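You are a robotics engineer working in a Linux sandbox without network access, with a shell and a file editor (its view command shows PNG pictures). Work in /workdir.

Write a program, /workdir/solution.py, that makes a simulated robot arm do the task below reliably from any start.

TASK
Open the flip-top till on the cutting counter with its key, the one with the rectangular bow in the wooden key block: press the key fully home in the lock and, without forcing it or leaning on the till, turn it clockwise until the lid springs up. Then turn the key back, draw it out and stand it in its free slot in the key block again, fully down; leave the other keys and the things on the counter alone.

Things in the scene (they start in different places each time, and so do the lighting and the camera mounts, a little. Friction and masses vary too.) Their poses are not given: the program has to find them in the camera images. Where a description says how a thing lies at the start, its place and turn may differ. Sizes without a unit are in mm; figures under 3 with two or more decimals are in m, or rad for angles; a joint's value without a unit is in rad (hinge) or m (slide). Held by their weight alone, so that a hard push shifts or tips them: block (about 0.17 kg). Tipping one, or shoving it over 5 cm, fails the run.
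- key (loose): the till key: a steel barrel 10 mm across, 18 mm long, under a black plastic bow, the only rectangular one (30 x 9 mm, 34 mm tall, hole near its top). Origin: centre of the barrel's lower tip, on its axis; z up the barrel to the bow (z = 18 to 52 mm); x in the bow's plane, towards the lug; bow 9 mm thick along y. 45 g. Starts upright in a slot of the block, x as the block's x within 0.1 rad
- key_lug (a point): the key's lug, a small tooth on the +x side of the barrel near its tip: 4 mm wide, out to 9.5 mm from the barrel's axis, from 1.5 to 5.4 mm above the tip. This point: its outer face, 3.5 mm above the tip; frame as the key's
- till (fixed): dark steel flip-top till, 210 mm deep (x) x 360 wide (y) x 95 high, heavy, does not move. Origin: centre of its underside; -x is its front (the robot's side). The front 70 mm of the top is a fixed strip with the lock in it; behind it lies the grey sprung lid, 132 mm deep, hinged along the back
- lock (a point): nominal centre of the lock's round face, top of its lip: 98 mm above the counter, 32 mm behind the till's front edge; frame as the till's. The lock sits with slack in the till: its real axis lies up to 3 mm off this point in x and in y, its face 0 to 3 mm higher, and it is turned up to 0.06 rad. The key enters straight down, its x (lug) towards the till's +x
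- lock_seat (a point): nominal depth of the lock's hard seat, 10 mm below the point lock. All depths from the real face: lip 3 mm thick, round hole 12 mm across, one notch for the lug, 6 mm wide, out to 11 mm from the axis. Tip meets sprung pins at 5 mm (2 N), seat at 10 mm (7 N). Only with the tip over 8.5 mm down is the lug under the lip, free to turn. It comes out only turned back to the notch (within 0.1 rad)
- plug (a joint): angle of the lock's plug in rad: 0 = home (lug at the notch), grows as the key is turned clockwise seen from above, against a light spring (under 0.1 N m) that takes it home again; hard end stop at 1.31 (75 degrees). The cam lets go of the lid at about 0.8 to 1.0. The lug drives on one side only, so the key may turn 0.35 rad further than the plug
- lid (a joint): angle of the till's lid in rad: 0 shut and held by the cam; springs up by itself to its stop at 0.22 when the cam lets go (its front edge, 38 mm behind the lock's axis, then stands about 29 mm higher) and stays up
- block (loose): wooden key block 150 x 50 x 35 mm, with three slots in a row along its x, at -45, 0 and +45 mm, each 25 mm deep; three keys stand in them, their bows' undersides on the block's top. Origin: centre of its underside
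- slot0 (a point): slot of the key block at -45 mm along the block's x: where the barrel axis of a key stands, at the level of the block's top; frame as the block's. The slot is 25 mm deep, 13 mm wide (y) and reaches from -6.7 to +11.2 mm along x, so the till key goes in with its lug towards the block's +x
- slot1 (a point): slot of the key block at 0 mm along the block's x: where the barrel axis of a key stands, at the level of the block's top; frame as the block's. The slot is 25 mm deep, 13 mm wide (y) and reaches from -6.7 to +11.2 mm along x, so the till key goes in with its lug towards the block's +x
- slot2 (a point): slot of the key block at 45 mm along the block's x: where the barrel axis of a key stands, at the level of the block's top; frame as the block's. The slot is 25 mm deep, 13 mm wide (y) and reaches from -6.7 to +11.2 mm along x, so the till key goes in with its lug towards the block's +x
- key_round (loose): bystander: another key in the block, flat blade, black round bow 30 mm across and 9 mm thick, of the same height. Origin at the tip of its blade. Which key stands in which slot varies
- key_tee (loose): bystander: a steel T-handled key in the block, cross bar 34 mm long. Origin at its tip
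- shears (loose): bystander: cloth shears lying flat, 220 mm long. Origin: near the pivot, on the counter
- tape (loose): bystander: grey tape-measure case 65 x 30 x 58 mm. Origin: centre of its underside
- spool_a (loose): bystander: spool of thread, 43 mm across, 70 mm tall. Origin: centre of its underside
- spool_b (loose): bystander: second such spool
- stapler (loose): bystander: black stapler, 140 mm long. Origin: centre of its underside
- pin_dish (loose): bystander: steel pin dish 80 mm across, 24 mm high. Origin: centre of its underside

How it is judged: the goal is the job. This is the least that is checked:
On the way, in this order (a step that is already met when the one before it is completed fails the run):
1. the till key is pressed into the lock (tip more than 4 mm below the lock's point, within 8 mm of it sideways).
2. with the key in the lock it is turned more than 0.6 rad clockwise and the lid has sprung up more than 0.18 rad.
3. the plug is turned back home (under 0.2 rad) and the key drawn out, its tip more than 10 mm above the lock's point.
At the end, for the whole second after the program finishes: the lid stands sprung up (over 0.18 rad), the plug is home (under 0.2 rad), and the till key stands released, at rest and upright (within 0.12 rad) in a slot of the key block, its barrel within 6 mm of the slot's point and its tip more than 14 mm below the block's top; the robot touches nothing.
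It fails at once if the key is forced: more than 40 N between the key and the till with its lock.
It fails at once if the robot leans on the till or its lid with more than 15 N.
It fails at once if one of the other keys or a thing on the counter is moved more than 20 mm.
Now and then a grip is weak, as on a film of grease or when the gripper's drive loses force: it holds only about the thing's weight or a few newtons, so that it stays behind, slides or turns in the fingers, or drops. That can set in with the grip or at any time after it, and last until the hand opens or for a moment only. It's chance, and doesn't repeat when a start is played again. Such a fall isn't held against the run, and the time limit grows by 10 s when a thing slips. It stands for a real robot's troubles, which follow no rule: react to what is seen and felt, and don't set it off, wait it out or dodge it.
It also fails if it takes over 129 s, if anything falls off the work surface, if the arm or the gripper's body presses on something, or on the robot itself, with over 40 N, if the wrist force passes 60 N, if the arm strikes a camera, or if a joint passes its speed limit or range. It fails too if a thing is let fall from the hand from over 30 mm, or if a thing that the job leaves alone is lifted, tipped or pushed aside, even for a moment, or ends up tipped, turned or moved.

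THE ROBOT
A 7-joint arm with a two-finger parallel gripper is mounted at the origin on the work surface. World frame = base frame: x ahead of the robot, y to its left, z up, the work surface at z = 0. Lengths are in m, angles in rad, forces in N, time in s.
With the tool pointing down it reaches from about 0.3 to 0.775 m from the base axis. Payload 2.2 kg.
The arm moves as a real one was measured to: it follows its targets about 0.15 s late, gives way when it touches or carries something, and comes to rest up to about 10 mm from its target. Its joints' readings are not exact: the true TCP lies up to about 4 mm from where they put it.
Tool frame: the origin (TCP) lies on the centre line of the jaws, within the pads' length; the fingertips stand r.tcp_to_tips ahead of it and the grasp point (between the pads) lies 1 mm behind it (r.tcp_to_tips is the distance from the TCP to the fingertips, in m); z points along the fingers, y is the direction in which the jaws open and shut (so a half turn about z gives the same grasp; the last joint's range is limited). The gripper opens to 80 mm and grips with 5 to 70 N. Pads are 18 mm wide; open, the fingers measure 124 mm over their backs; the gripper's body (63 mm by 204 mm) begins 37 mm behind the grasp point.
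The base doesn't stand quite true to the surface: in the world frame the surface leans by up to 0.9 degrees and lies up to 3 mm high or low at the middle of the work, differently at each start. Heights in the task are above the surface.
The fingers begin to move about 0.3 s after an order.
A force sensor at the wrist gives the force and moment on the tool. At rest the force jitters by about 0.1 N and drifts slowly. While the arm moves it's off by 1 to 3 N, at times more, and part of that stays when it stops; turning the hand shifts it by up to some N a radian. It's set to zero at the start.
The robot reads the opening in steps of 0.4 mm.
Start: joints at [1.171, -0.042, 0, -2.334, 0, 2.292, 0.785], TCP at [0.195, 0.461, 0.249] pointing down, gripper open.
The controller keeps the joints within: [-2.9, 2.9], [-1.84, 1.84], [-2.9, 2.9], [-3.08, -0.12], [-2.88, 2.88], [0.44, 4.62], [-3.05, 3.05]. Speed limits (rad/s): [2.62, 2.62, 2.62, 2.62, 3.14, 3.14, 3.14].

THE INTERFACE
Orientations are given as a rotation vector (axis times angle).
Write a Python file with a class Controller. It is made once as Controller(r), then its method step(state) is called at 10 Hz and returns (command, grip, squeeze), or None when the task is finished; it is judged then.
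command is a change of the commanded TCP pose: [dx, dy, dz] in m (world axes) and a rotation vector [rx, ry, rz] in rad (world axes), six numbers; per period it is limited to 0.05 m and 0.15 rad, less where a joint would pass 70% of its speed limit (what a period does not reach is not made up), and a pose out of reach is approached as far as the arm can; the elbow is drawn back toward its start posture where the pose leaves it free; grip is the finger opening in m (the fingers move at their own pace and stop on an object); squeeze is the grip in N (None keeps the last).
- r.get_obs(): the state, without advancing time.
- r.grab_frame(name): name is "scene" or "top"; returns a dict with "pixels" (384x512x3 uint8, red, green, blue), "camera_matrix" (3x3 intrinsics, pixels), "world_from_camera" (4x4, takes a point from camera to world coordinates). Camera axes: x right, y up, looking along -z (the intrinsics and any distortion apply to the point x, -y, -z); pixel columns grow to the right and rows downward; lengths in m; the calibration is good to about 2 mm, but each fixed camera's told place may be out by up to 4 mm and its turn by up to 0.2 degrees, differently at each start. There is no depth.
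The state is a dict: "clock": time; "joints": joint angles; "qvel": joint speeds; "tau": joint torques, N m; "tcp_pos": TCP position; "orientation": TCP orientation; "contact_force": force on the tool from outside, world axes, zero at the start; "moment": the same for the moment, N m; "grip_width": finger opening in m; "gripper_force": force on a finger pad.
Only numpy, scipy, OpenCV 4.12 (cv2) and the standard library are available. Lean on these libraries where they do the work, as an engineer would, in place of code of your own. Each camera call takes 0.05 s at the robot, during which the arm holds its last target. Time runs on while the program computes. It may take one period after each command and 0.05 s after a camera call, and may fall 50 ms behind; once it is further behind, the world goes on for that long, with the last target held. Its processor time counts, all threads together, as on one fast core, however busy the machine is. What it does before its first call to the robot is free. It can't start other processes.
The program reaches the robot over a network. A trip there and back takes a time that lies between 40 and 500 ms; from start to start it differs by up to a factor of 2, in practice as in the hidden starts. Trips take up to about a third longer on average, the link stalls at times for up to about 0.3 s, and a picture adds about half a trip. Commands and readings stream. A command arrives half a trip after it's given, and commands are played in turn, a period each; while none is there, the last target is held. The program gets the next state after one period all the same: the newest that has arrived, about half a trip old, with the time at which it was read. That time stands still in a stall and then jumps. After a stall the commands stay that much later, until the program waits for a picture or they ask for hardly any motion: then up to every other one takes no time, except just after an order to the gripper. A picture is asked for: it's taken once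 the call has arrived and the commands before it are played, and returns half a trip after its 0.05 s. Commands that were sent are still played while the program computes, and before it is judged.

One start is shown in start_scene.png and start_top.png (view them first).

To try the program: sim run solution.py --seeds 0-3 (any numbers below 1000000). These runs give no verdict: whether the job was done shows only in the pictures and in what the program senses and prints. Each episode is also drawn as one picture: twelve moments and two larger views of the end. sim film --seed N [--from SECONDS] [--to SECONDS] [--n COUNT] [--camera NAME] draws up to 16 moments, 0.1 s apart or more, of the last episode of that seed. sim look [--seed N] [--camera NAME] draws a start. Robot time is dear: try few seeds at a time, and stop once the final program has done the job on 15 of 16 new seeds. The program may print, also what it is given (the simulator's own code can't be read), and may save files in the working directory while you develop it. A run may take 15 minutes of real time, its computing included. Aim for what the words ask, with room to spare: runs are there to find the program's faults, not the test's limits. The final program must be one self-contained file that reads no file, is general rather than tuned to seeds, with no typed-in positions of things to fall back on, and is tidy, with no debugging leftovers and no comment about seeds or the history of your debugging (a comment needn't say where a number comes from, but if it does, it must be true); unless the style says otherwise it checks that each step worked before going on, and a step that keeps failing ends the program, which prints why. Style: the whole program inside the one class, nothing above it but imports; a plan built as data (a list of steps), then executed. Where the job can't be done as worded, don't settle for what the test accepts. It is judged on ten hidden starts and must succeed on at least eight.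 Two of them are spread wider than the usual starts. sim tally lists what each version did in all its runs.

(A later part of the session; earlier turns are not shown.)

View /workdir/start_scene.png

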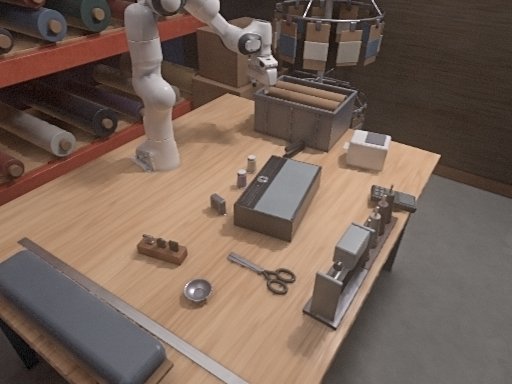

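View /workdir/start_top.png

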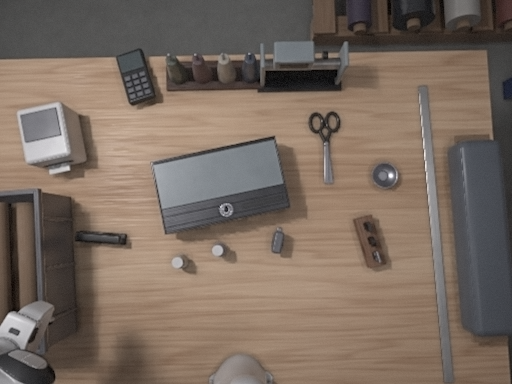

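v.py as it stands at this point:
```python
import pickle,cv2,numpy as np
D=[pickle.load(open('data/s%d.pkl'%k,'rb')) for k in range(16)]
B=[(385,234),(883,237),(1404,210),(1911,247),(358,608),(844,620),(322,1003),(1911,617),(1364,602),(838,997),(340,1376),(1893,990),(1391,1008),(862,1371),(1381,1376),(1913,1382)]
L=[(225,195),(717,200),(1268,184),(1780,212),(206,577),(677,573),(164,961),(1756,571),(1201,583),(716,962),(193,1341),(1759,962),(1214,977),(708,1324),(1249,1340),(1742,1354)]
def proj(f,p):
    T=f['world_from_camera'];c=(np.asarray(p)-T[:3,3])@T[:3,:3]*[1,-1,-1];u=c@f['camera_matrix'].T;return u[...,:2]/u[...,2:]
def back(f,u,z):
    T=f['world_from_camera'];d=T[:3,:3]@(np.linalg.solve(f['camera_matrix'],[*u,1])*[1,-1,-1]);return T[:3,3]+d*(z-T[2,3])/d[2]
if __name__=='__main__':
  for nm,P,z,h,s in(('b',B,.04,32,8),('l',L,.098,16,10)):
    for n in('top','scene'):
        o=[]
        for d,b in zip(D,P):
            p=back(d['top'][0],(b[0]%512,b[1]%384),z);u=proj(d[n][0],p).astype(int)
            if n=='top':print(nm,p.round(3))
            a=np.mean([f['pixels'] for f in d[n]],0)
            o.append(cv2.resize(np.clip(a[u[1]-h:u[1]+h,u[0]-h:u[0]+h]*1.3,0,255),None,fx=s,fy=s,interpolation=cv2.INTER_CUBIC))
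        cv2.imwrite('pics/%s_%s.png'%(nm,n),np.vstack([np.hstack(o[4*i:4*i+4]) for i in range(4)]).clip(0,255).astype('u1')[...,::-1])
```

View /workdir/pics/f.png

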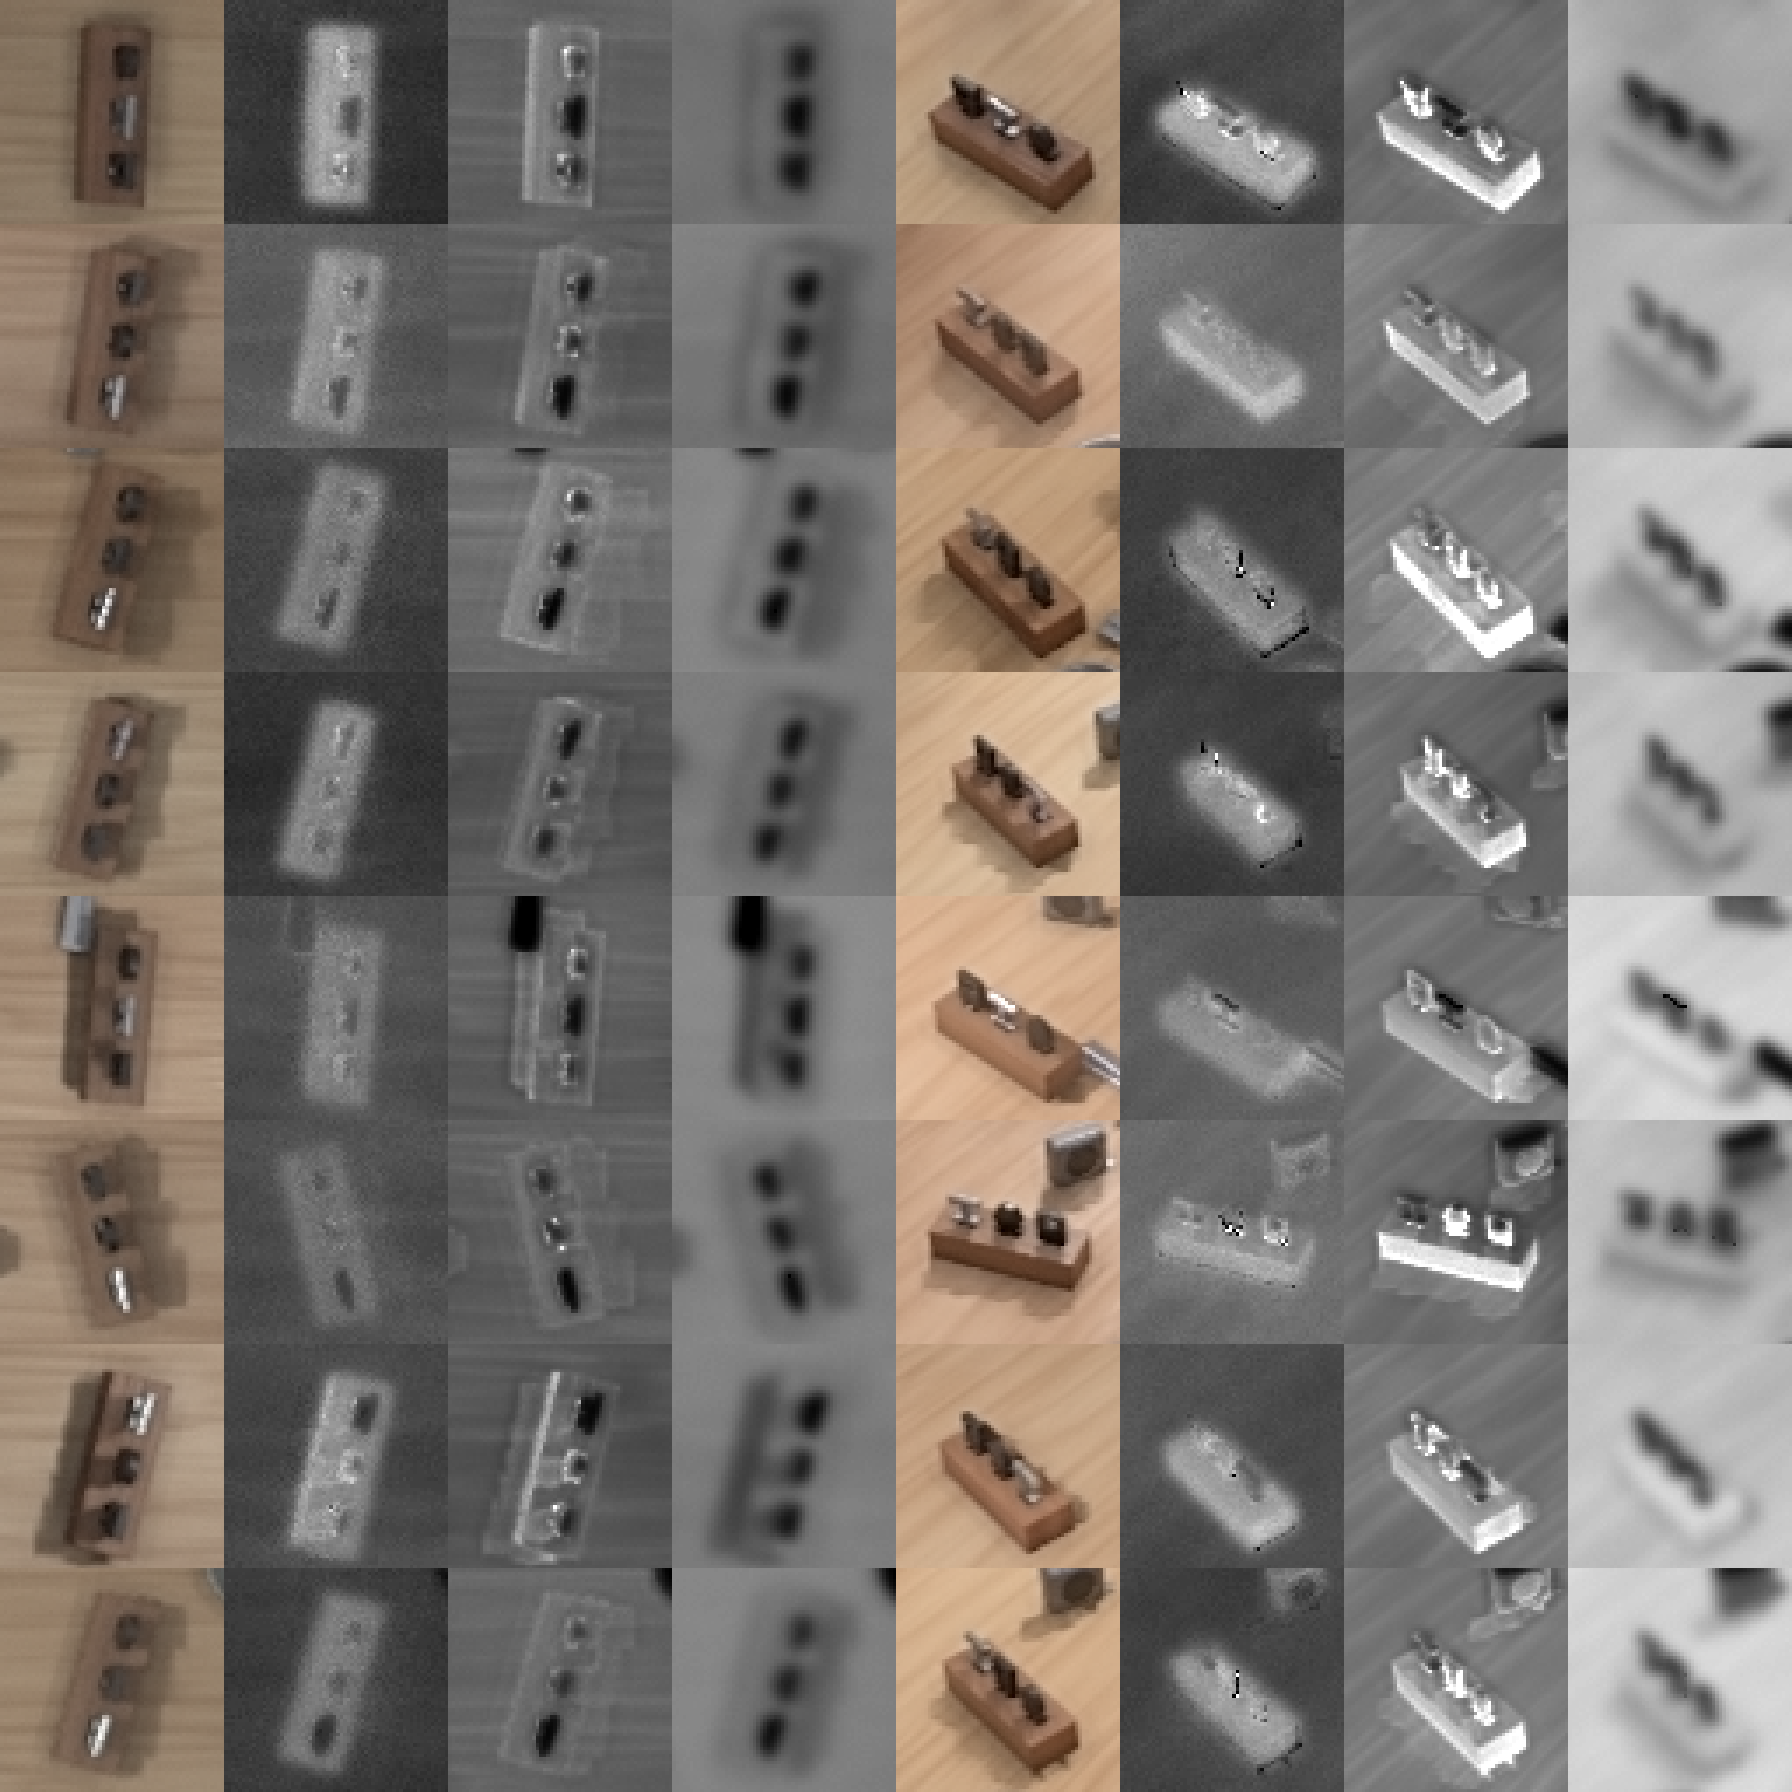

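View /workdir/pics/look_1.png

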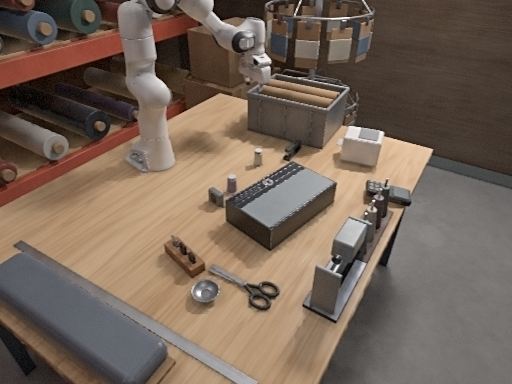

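```bash
cd /workdir; cat > vis.py <<'E'
import itertools

import cv2
import numpy as np
from scipy import ndimage, optimize
from scipy.spatial.transform import Rotation


class Controller:
    TILL_SIZE = (0.210, 0.360, 0.095)
    LOCK_HEIGHT = 0.0995
    LOCK_RADIUS = 0.020
    BLOCK_SIZE = (0.150, 0.050, 0.035)
    SLOTS = (-0.045, 0.0, 0.045)
    BOW_SIZE = (0.030, 0.009, 0.034)
#VIS
    # ------------------------------------------------------------------ geometry

    @staticmethod
    def turned(yaw):
        return Rotation.from_euler("z", yaw).as_matrix()

    @staticmethod
    def project(frame, points):
        pose = frame["world_from_camera"]
        rays = (np.asarray(points) - pose[:3, 3]) @ pose[:3, :3] * [1, -1, -1]
        pixels = rays @ frame["camera_matrix"].T
        return pixels[..., :2] / pixels[..., 2:]

    def plan_view(self, frame, centre, yaw, half_x, half_y, cell):
        """The picture resampled on a level grid (rows along x), and the grid's points."""
        nx, ny = round(half_x / cell), round(half_y / cell)
        x, y = np.mgrid[-nx:nx + 1, -ny:ny + 1] * cell
        points = np.dstack([x, y, 0 * x]) @ self.turned(yaw).T + centre
        where = self.project(frame, points).astype(np.float32)
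        view = cv2.remap(frame["pixels"], where, None, cv2.INTER_LINEAR,
                         borderMode=cv2.BORDER_REPLICATE)
        return view, points

    def counter_view(self, frame, height, cell):
        """Plan view of the counter ahead, its points, and which of them the arm reaches."""
        view, points = self.plan_view(frame, [0.45, 0, height], 0, 0.42, 0.72, cell)
        radius = np.hypot(points[..., 0], points[..., 1])
        return view, points, (radius > 0.28) & (radius < 0.78)

    @staticmethod
    def grey(pixels):
        return cv2.cvtColor(pixels, cv2.COLOR_RGB2GRAY)

    @staticmethod
    def redness(pixels):
        """A hue measure, hardly changed by shadows, that is high on the block's wood."""
        return np.log(pixels + 4) @ np.float32([1.0, -1.8, 0.8])

    # ------------------------------------------------------------------ seeing the till

    def find_till(self, frame):
        """Centre of the till's top and its yaw, or None."""
        depth, width, height = self.TILL_SIZE
        cell = 0.003
        view, points, reach = self.counter_view(frame, height, cell)
        steel = np.uint8(view[..., 0] - view[..., 2] < 0.17 * view[..., 0])
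        steel = cv2.morphologyEx(steel, cv2.MORPH_CLOSE, np.ones((3, 3), np.uint8))
        disc = cv2.getStructuringElement(cv2.MORPH_ELLIPSE, (35, 35))
        steel = cv2.morphologyEx(steel, cv2.MORPH_OPEN, disc)
        found = []
        for outline in cv2.findContours(steel, cv2.RETR_LIST, cv2.CHAIN_APPROX_NONE)[0]:
            cols, rows = outline[:, 0].T
            centre, size, angle = cv2.minAreaRect(np.float32(points[rows, cols, :2]))
            misfit = abs(min(size) - depth) + abs(max(size) - width)
            if misfit < 0.08 and reach[rows, cols].any():
                yaw = np.radians(angle + 90 * (size[0] > size[1]))
                bearing = np.arctan2(centre[1], centre[0])
                yaw = bearing + (yaw - bearing + np.pi / 2) % np.pi - np.pi / 2
                found.append((misfit, yaw, (*centre, height)))
        if not found:
            return None
        _, yaw, centre = min(found)

        def edge_sharpness(angle):
            strip, _ = self.plan_view(frame, centre, angle, depth / 2 + 0.015, 0.16, 0.001)
            return np.sum(np.diff(self.grey(strip).mean(axis=1)) ** 2)

        for span in (0.08, 0.012):
            yaw = max(yaw + np.linspace(-span, span, 13), key=edge_sharpness)
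        return np.array(centre), yaw

    def find_lock(self, frame, till, yaw):
        """Centre of the lock's bright face with its dark keyhole, or None."""
        cell = 0.0004
        nominal = till + self.turned(yaw) @ [0.032 - self.TILL_SIZE[0] / 2, 0, 0]
        nominal[2] = self.LOCK_HEIGHT
        view, points = self.plan_view(frame, nominal, yaw, 0.046, 0.046, cell)
        half = round(0.025 / cell)
        x, y = np.mgrid[-half:half + 1, -half:half + 1] * cell
        radius = np.hypot(x, y)
        notch = (x > 0) & (x < 0.011) & (abs(y) < 0.003)
        face = np.float32((radius < self.LOCK_RADIUS) & (radius > 0.006) & ~notch)
        face = cv2.GaussianBlur(face, None, 0.0012 / cell)
        light = self.grey(view)
        middle = light[half:-half, half:-half]
        light = np.minimum(light, np.float32(np.percentile(middle, 80)))
        score = cv2.matchTemplate(light, face, cv2.TM_CCOEFF_NORMED)
        _, best, _, (col, row) = cv2.minMaxLoc(score)
        return points[row + half, col + half] if best > 0.6 else None

    # ------------------------------------------------------------------ seeing the keys

    def find_block(self, frame):
        """Rough (x, y, yaw) of the block: a reddish bar with three colourless spots."""
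        cell, half = 0.004, 26
        view, points, reach = self.counter_view(frame, 0.03, cell)
        warmth = view[..., 0] - view[..., 2]
        wood = np.float32(warmth > 0.17 * view[..., 0])
        red = self.redness(view)
        red = np.clip(red - np.median(red[wood > 0]), -0.05, 0.1) * wood
        warmth = warmth / np.median(warmth[wood > 0])
        allowed = reach & (cv2.blur(wood, (half, half)) > 0.7)
        x, y = np.mgrid[-half:half + 1, -half:half + 1] * cell

        def contrast(image, inner, outer):
            ring = outer & ~inner
            return cv2.filter2D(image, -1, inner / inner.sum() - ring / ring.sum())

        found = []
        for yaw in np.arange(-1.5, 1.51, 0.075):
            along = abs(x * np.cos(yaw) + y * np.sin(yaw))
            across = abs(y * np.cos(yaw) - x * np.sin(yaw))
            bar = (along < 0.075) & (across < 0.027)
            spots = (across < 0.012) & ((along < 0.014) | (abs(along - 0.045) < 0.014))
            score = (contrast(red, bar, (along < 0.09) & (across < 0.042)).clip(0)
                     * (0.3 + contrast(-warmth, spots, bar)).clip(0) * allowed)
            _, best, _, (col, row) = cv2.minMaxLoc(score)
            found.append((best, *points[row, col, :2], yaw))
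        return np.array(max(found)[1:])

    @staticmethod
    def cuboid(length, width, bottom, top):
        return np.array(list(itertools.product((-length / 2, length / 2),
                                               (-width / 2, width / 2), (bottom, top))))

    def key_parts(self, kind):
        """Convex parts (shade, corners) of what a key shows above the block's top."""
        length, thick, tall = self.BOW_SIZE
        if kind == "rect":
            return [("bow", self.cuboid(length, thick, 0, tall)),
                    ("bow top", self.cuboid(length, thick, tall, tall))]
        if kind == "round":
            disc = np.array([(length / 2 * np.sin(a), y, tall - length / 2 * (1 - np.cos(a)))
                             for a in np.arange(12) * np.pi / 6 for y in (-thick / 2, thick / 2)])
            return [("bow", self.cuboid(0.02, thick, 0, 0.006)), ("bow", disc),
                    ("round top", disc[disc[:, 2] > tall - 0.003])]
        return [("collar", self.cuboid(0.022, 0.01, 0, 0.005)),
                ("stem", self.cuboid(0.007, 0.007, 0.005, tall - 0.006)),
                ("bar", self.cuboid(0.034, 0.006, tall - 0.007, tall - 0.001))]

    def block_misfit(self, frame, guess, order):
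        """Returns f(x, y, yaw): the picture less a drawing of the block with these keys.

        Each face of the drawing takes the shade that suits the picture best, and slow
        changes of light are filtered out, so that only the shapes count.
        """
        length, width, height = self.BLOCK_SIZE
        box = self.cuboid(length, width, 0, height)
        eye = (frame["world_from_camera"][:3, 3] - [*guess[:2], 0]) @ self.turned(guess[2])
        parts = []
        for axis, side in itertools.product((0, 1), (-1, 1)):
            edge = box[(box[:, axis] * side > 0) & (box[:, 2] == 0)]
            parts.append((f"ground {axis} {side}", np.vstack([edge, edge + 0.1 * np.sign(edge)])))
        parts.append(("side", box))
        parts.append(("end", box[box[:, 0] * eye[0] > 0]))
        parts.append(("top", box[box[:, 2] > 0]))
        for slot, kind in sorted(zip(self.SLOTS, order), key=lambda key: key[0] * eye[0]):
            if kind:
                parts += [(shade, c + [slot, 0, height]) for shade, c in self.key_parts(kind)]
        shades = {shade: i for i, shade in enumerate(dict(parts))}

        def outline(corners, pose):
            world = corners @ self.turned(pose[2]).T + [pose[0], pose[1], 0]
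            return cv2.convexHull(np.float32(self.project(frame, world)))[:, 0]

        border = outline(self.cuboid(length + 0.03, width + 0.03, -0.005, height + 0.035), guess)
        left, top, cols, rows = cv2.boundingRect(border)
        grid = np.float32(np.dstack(np.meshgrid(left + np.arange(cols), top + np.arange(rows))))
        patch = cv2.remap(frame["pixels"], grid, None, cv2.INTER_NEAREST,
                          borderMode=cv2.BORDER_REPLICATE)
        grid = grid.reshape(-1, 2).T

        def cover(polygon):
            normals = (np.roll(polygon, -1, axis=0) - polygon) @ np.float32([[0, 1], [-1, 0]])
            normals /= np.linalg.norm(normals, axis=1, keepdims=True) + 1e-9
            inside = normals @ grid - np.sum(normals * polygon, axis=1, keepdims=True)
            return np.clip(0.5 + inside.min(axis=0) / 1.3, 0, 1).reshape(rows, cols)

        used = cover(border) > 0.5

        def detail(image):
            return (image - cv2.GaussianBlur(image, (11, 11), 2.0))[used]

        light = detail(np.sqrt(self.grey(patch)))
        light /= light.std()
        red = self.redness(cv2.GaussianBlur(patch, None, 1.0))[used]
        red = (red - red.mean()) / red.std()

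        def misfit(pose):
            layers = np.zeros((len(shades), rows, cols), np.float32)
            free = np.ones((rows, cols), np.float32)
            for shade, corners in reversed(parts):
                share = free * cover(outline(corners, pose))
                layers[shades[shade]] += share
                free -= share
            layers /= layers.sum(axis=0) + 1e-6
            basis = np.float64(detail(np.dstack(layers)))
            fit = np.linalg.solve(basis.T @ basis + 0.01 * np.eye(len(shades)), basis.T @ light)
            wood = cv2.GaussianBlur(cover(outline(box, pose)), None, 1.7)[used]
            wood = (wood - wood.mean()) / (wood.std() + 1e-6)
            return np.r_[light - basis @ fit, red - wood * np.mean(wood * red)]

        return misfit

    @staticmethod
    def refine(misfit, guess):
        """The best (x, y, yaw) near a guess, and its mean squared misfit."""
        unit = np.array([0.001, 0.001, 0.02])
        start = np.full(3, 10.0)
        fit = optimize.least_squares(lambda v: misfit(guess + (v - start) * unit), start,
                                     diff_step=0.02, xtol=3e-3, ftol=1e-3, max_nfev=10)
        return guess + (fit.x - start) * unit, np.mean(fit.fun ** 2)

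    def fit_block(self, frame, guess, spread):
        """For each order of the keys: the block's best pose in this picture and its misfit."""
        misfit = self.block_misfit(frame, guess, (None, None, None))
        shifts = itertools.product(spread, spread, [0])
        guess = min((guess + shift for shift in shifts), key=lambda p: np.sum(misfit(p) ** 2))
        misfits = {order: self.block_misfit(frame, guess, order)
                   for order in itertools.permutations(("rect", "round", "tee"))}
        likeliest = min(misfits.values(), key=lambda f: np.sum(f(guess) ** 2))
        guess, _ = self.refine(likeliest, guess)
        return {order: self.refine(f, guess) for order, f in misfits.items()}
E
cat > tv.py <<'E'
import os
os.environ['OMP_NUM_THREADS']=os.environ['OPENBLAS_NUM_THREADS']='1'
import pickle,sys,time,numpy as np
from vis import Controller
np.set_printoptions(precision=4,suppress=True,linewidth=200)
c=Controller()
for k in range(int(sys.argv[1]),int(sys.argv[2])):
    d=pickle.load(open('data/s%d.pkl'%k,'rb'));F={n:dict(d[n][0],pixels=np.float32(d[n][0]['pixels'])) for n in('top','scene')}
    t=time.process_time()
    till,yaw=c.find_till(F['top']);lock=c.find_lock(F['top'],till,yaw)
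    g=c.find_block(F['top']);t1=time.process_time()
    a=c.fit_block(F['top'],g,[0]);pa=min(a.values(),key=lambda v:v[1])[0]
    b=c.fit_block(F['scene'],pa,np.arange(-3,4)*.005)
    s={o:np.log(a[o][1]*b[o][1]) for o in a};o,o2=sorted(s,key=s.get)[:2]
    print(k,lock[:2],round(yaw,3),a[o][0],(a[o][0]-g)*1e3//1,(b[o][0]-a[o][0])*1e3//1,o,'%.3f %.3f | %.3f %.3f'%(a[o][1],b[o][1],np.log(a[o2][1]/a[o][1]),np.log(b[o2][1]/b[o][1])),'%.1f %.1f'%(t1-t,time.process_time()-t1))
E
python3 tv.py 0 16
```

```text
0 [0.5234 0.0339] 0.225 [ 0.4203 -0.4381 -0.0488] [ 2.  1. 26.] [  3.  -6. -25.] ('rect', 'tee', 'round') 0.253 0.299 | 0.073 0.081 0.6 0.5
1 [0.5068 0.0992] -0.085 [ 0.4028 -0.3853 -0.1645] [  0.   2. -15.] [-2.  0. -3.] ('tee', 'round', 'rect') 0.340 0.283 | 0.075 0.073 0.5 0.5
2 [0.5422 0.014 ] -0.208 [ 0.4769 -0.3721 -0.2688] [-2.  3. 31.] [-4. -4. -8.] ('tee', 'rect', 'round') 0.287 0.264 | 0.030 0.039 0.5 0.6
3 [ 0.4526 -0.0135] 0.04 [ 0.3569 -0.3996 -0.2063] [-2.  4. 18.] [ 7. -7. -7.] ('rect', 'tee', 'round') 0.333 0.366 | 0.046 0.019 0.5 0.7
4 [0.5493 0.0903] -0.211 [ 0.4437 -0.3575 -0.197 ] [ 1.  2. 28.] [ -8.   2. -10.] ('round', 'rect', 'tee') 0.234 0.214 | 0.079 0.152 0.5 0.5
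5 [0.5334 0.2072] -0.111 [ 0.3922 -0.2693 -0.2871] [ 2.  2. 12.] [ 1. -9.  2.] ('rect', 'round', 'tee') 0.371 0.317 | 0.025 0.008 0.5 0.6
6 [0.5394 0.2016] -0.173 [ 0.419  -0.2474 -0.1277] [ 1.  0. 22.] [ -7.   2. -21.] ('rect', 'tee', 'round') 0.190 0.219 | 0.038 0.053 0.5 0.9
7 [0.5424 0.0763] -0.139 [ 0.4304 -0.3742  0.1973] [  0.   1. -28.] [  3.  -2. -15.] ('rect', 'tee', 'round') 0.272 0.317 | 0.133 0.067 0.7 0.8
8 [0.5038 0.1871] 0.144 [ 0.4561 -0.2989 -0.071 ] [-2.  1.  3.] [ 11.  -6. -19.] ('rect', 'tee', 'round') 0.320 0.377 | 0.052 0.117 0.7 0.8
9 [0.5377 0.1161] 0.138 [ 0.4428 -0.2286  0.2391] [ 0.  3. 14.] [-8.  0. -8.] ('tee', 'round', 'rect') 0.360 0.339 | 0.011 0.054 0.7 0.9
10 [0.548  0.1613] -0.176 [ 0.4334 -0.2587  0.213 ] [ -1.   1. -13.] [  2.   2. -24.] ('rect', 'tee', 'round') 0.202 0.291 | 0.020 0.064 0.7 0.8
11 [0.5031 0.0706] -0.236 [ 0.4113 -0.3265 -0.2189] [-3.  1.  6.] [  2. -10.  -2.] ('tee', 'round', 'rect') 0.312 0.340 | 0.050 -0.011 0.7 0.7
12 [0.4675 0.1547] -0.159 [ 0.3817 -0.3595 -0.2512] [ -1.   0. -27.] [ 4. -8. 31.] ('rect', 'round', 'tee') 0.383 0.310 | 0.035 0.005 0.5 0.7
13 [0.5849 0.14  ] -0.122 [ 0.4399 -0.3039 -0.3043] [-3.  4. -5.] [ -3.  -8. -13.] ('tee', 'rect', 'round') 0.284 0.287 | 0.034 0.046 0.6 0.7
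14 [0.5539 0.0632] 0.183 [ 0.4597 -0.3199  0.1363] [  1.   4. -14.] [-6.  1. -3.] ('rect', 'tee', 'round') 0.286 0.244 | 0.076 0.098 0.5 0.7
15 [0.5168 0.0979] -0.227 [ 0.4243 -0.4049 -0.0886] [ 2.  3. 61.] [  5.  -6. -21.] ('rect', 'tee', 'round') 0.320 0.270 | 0.058 0.104 0.6 0.7
```

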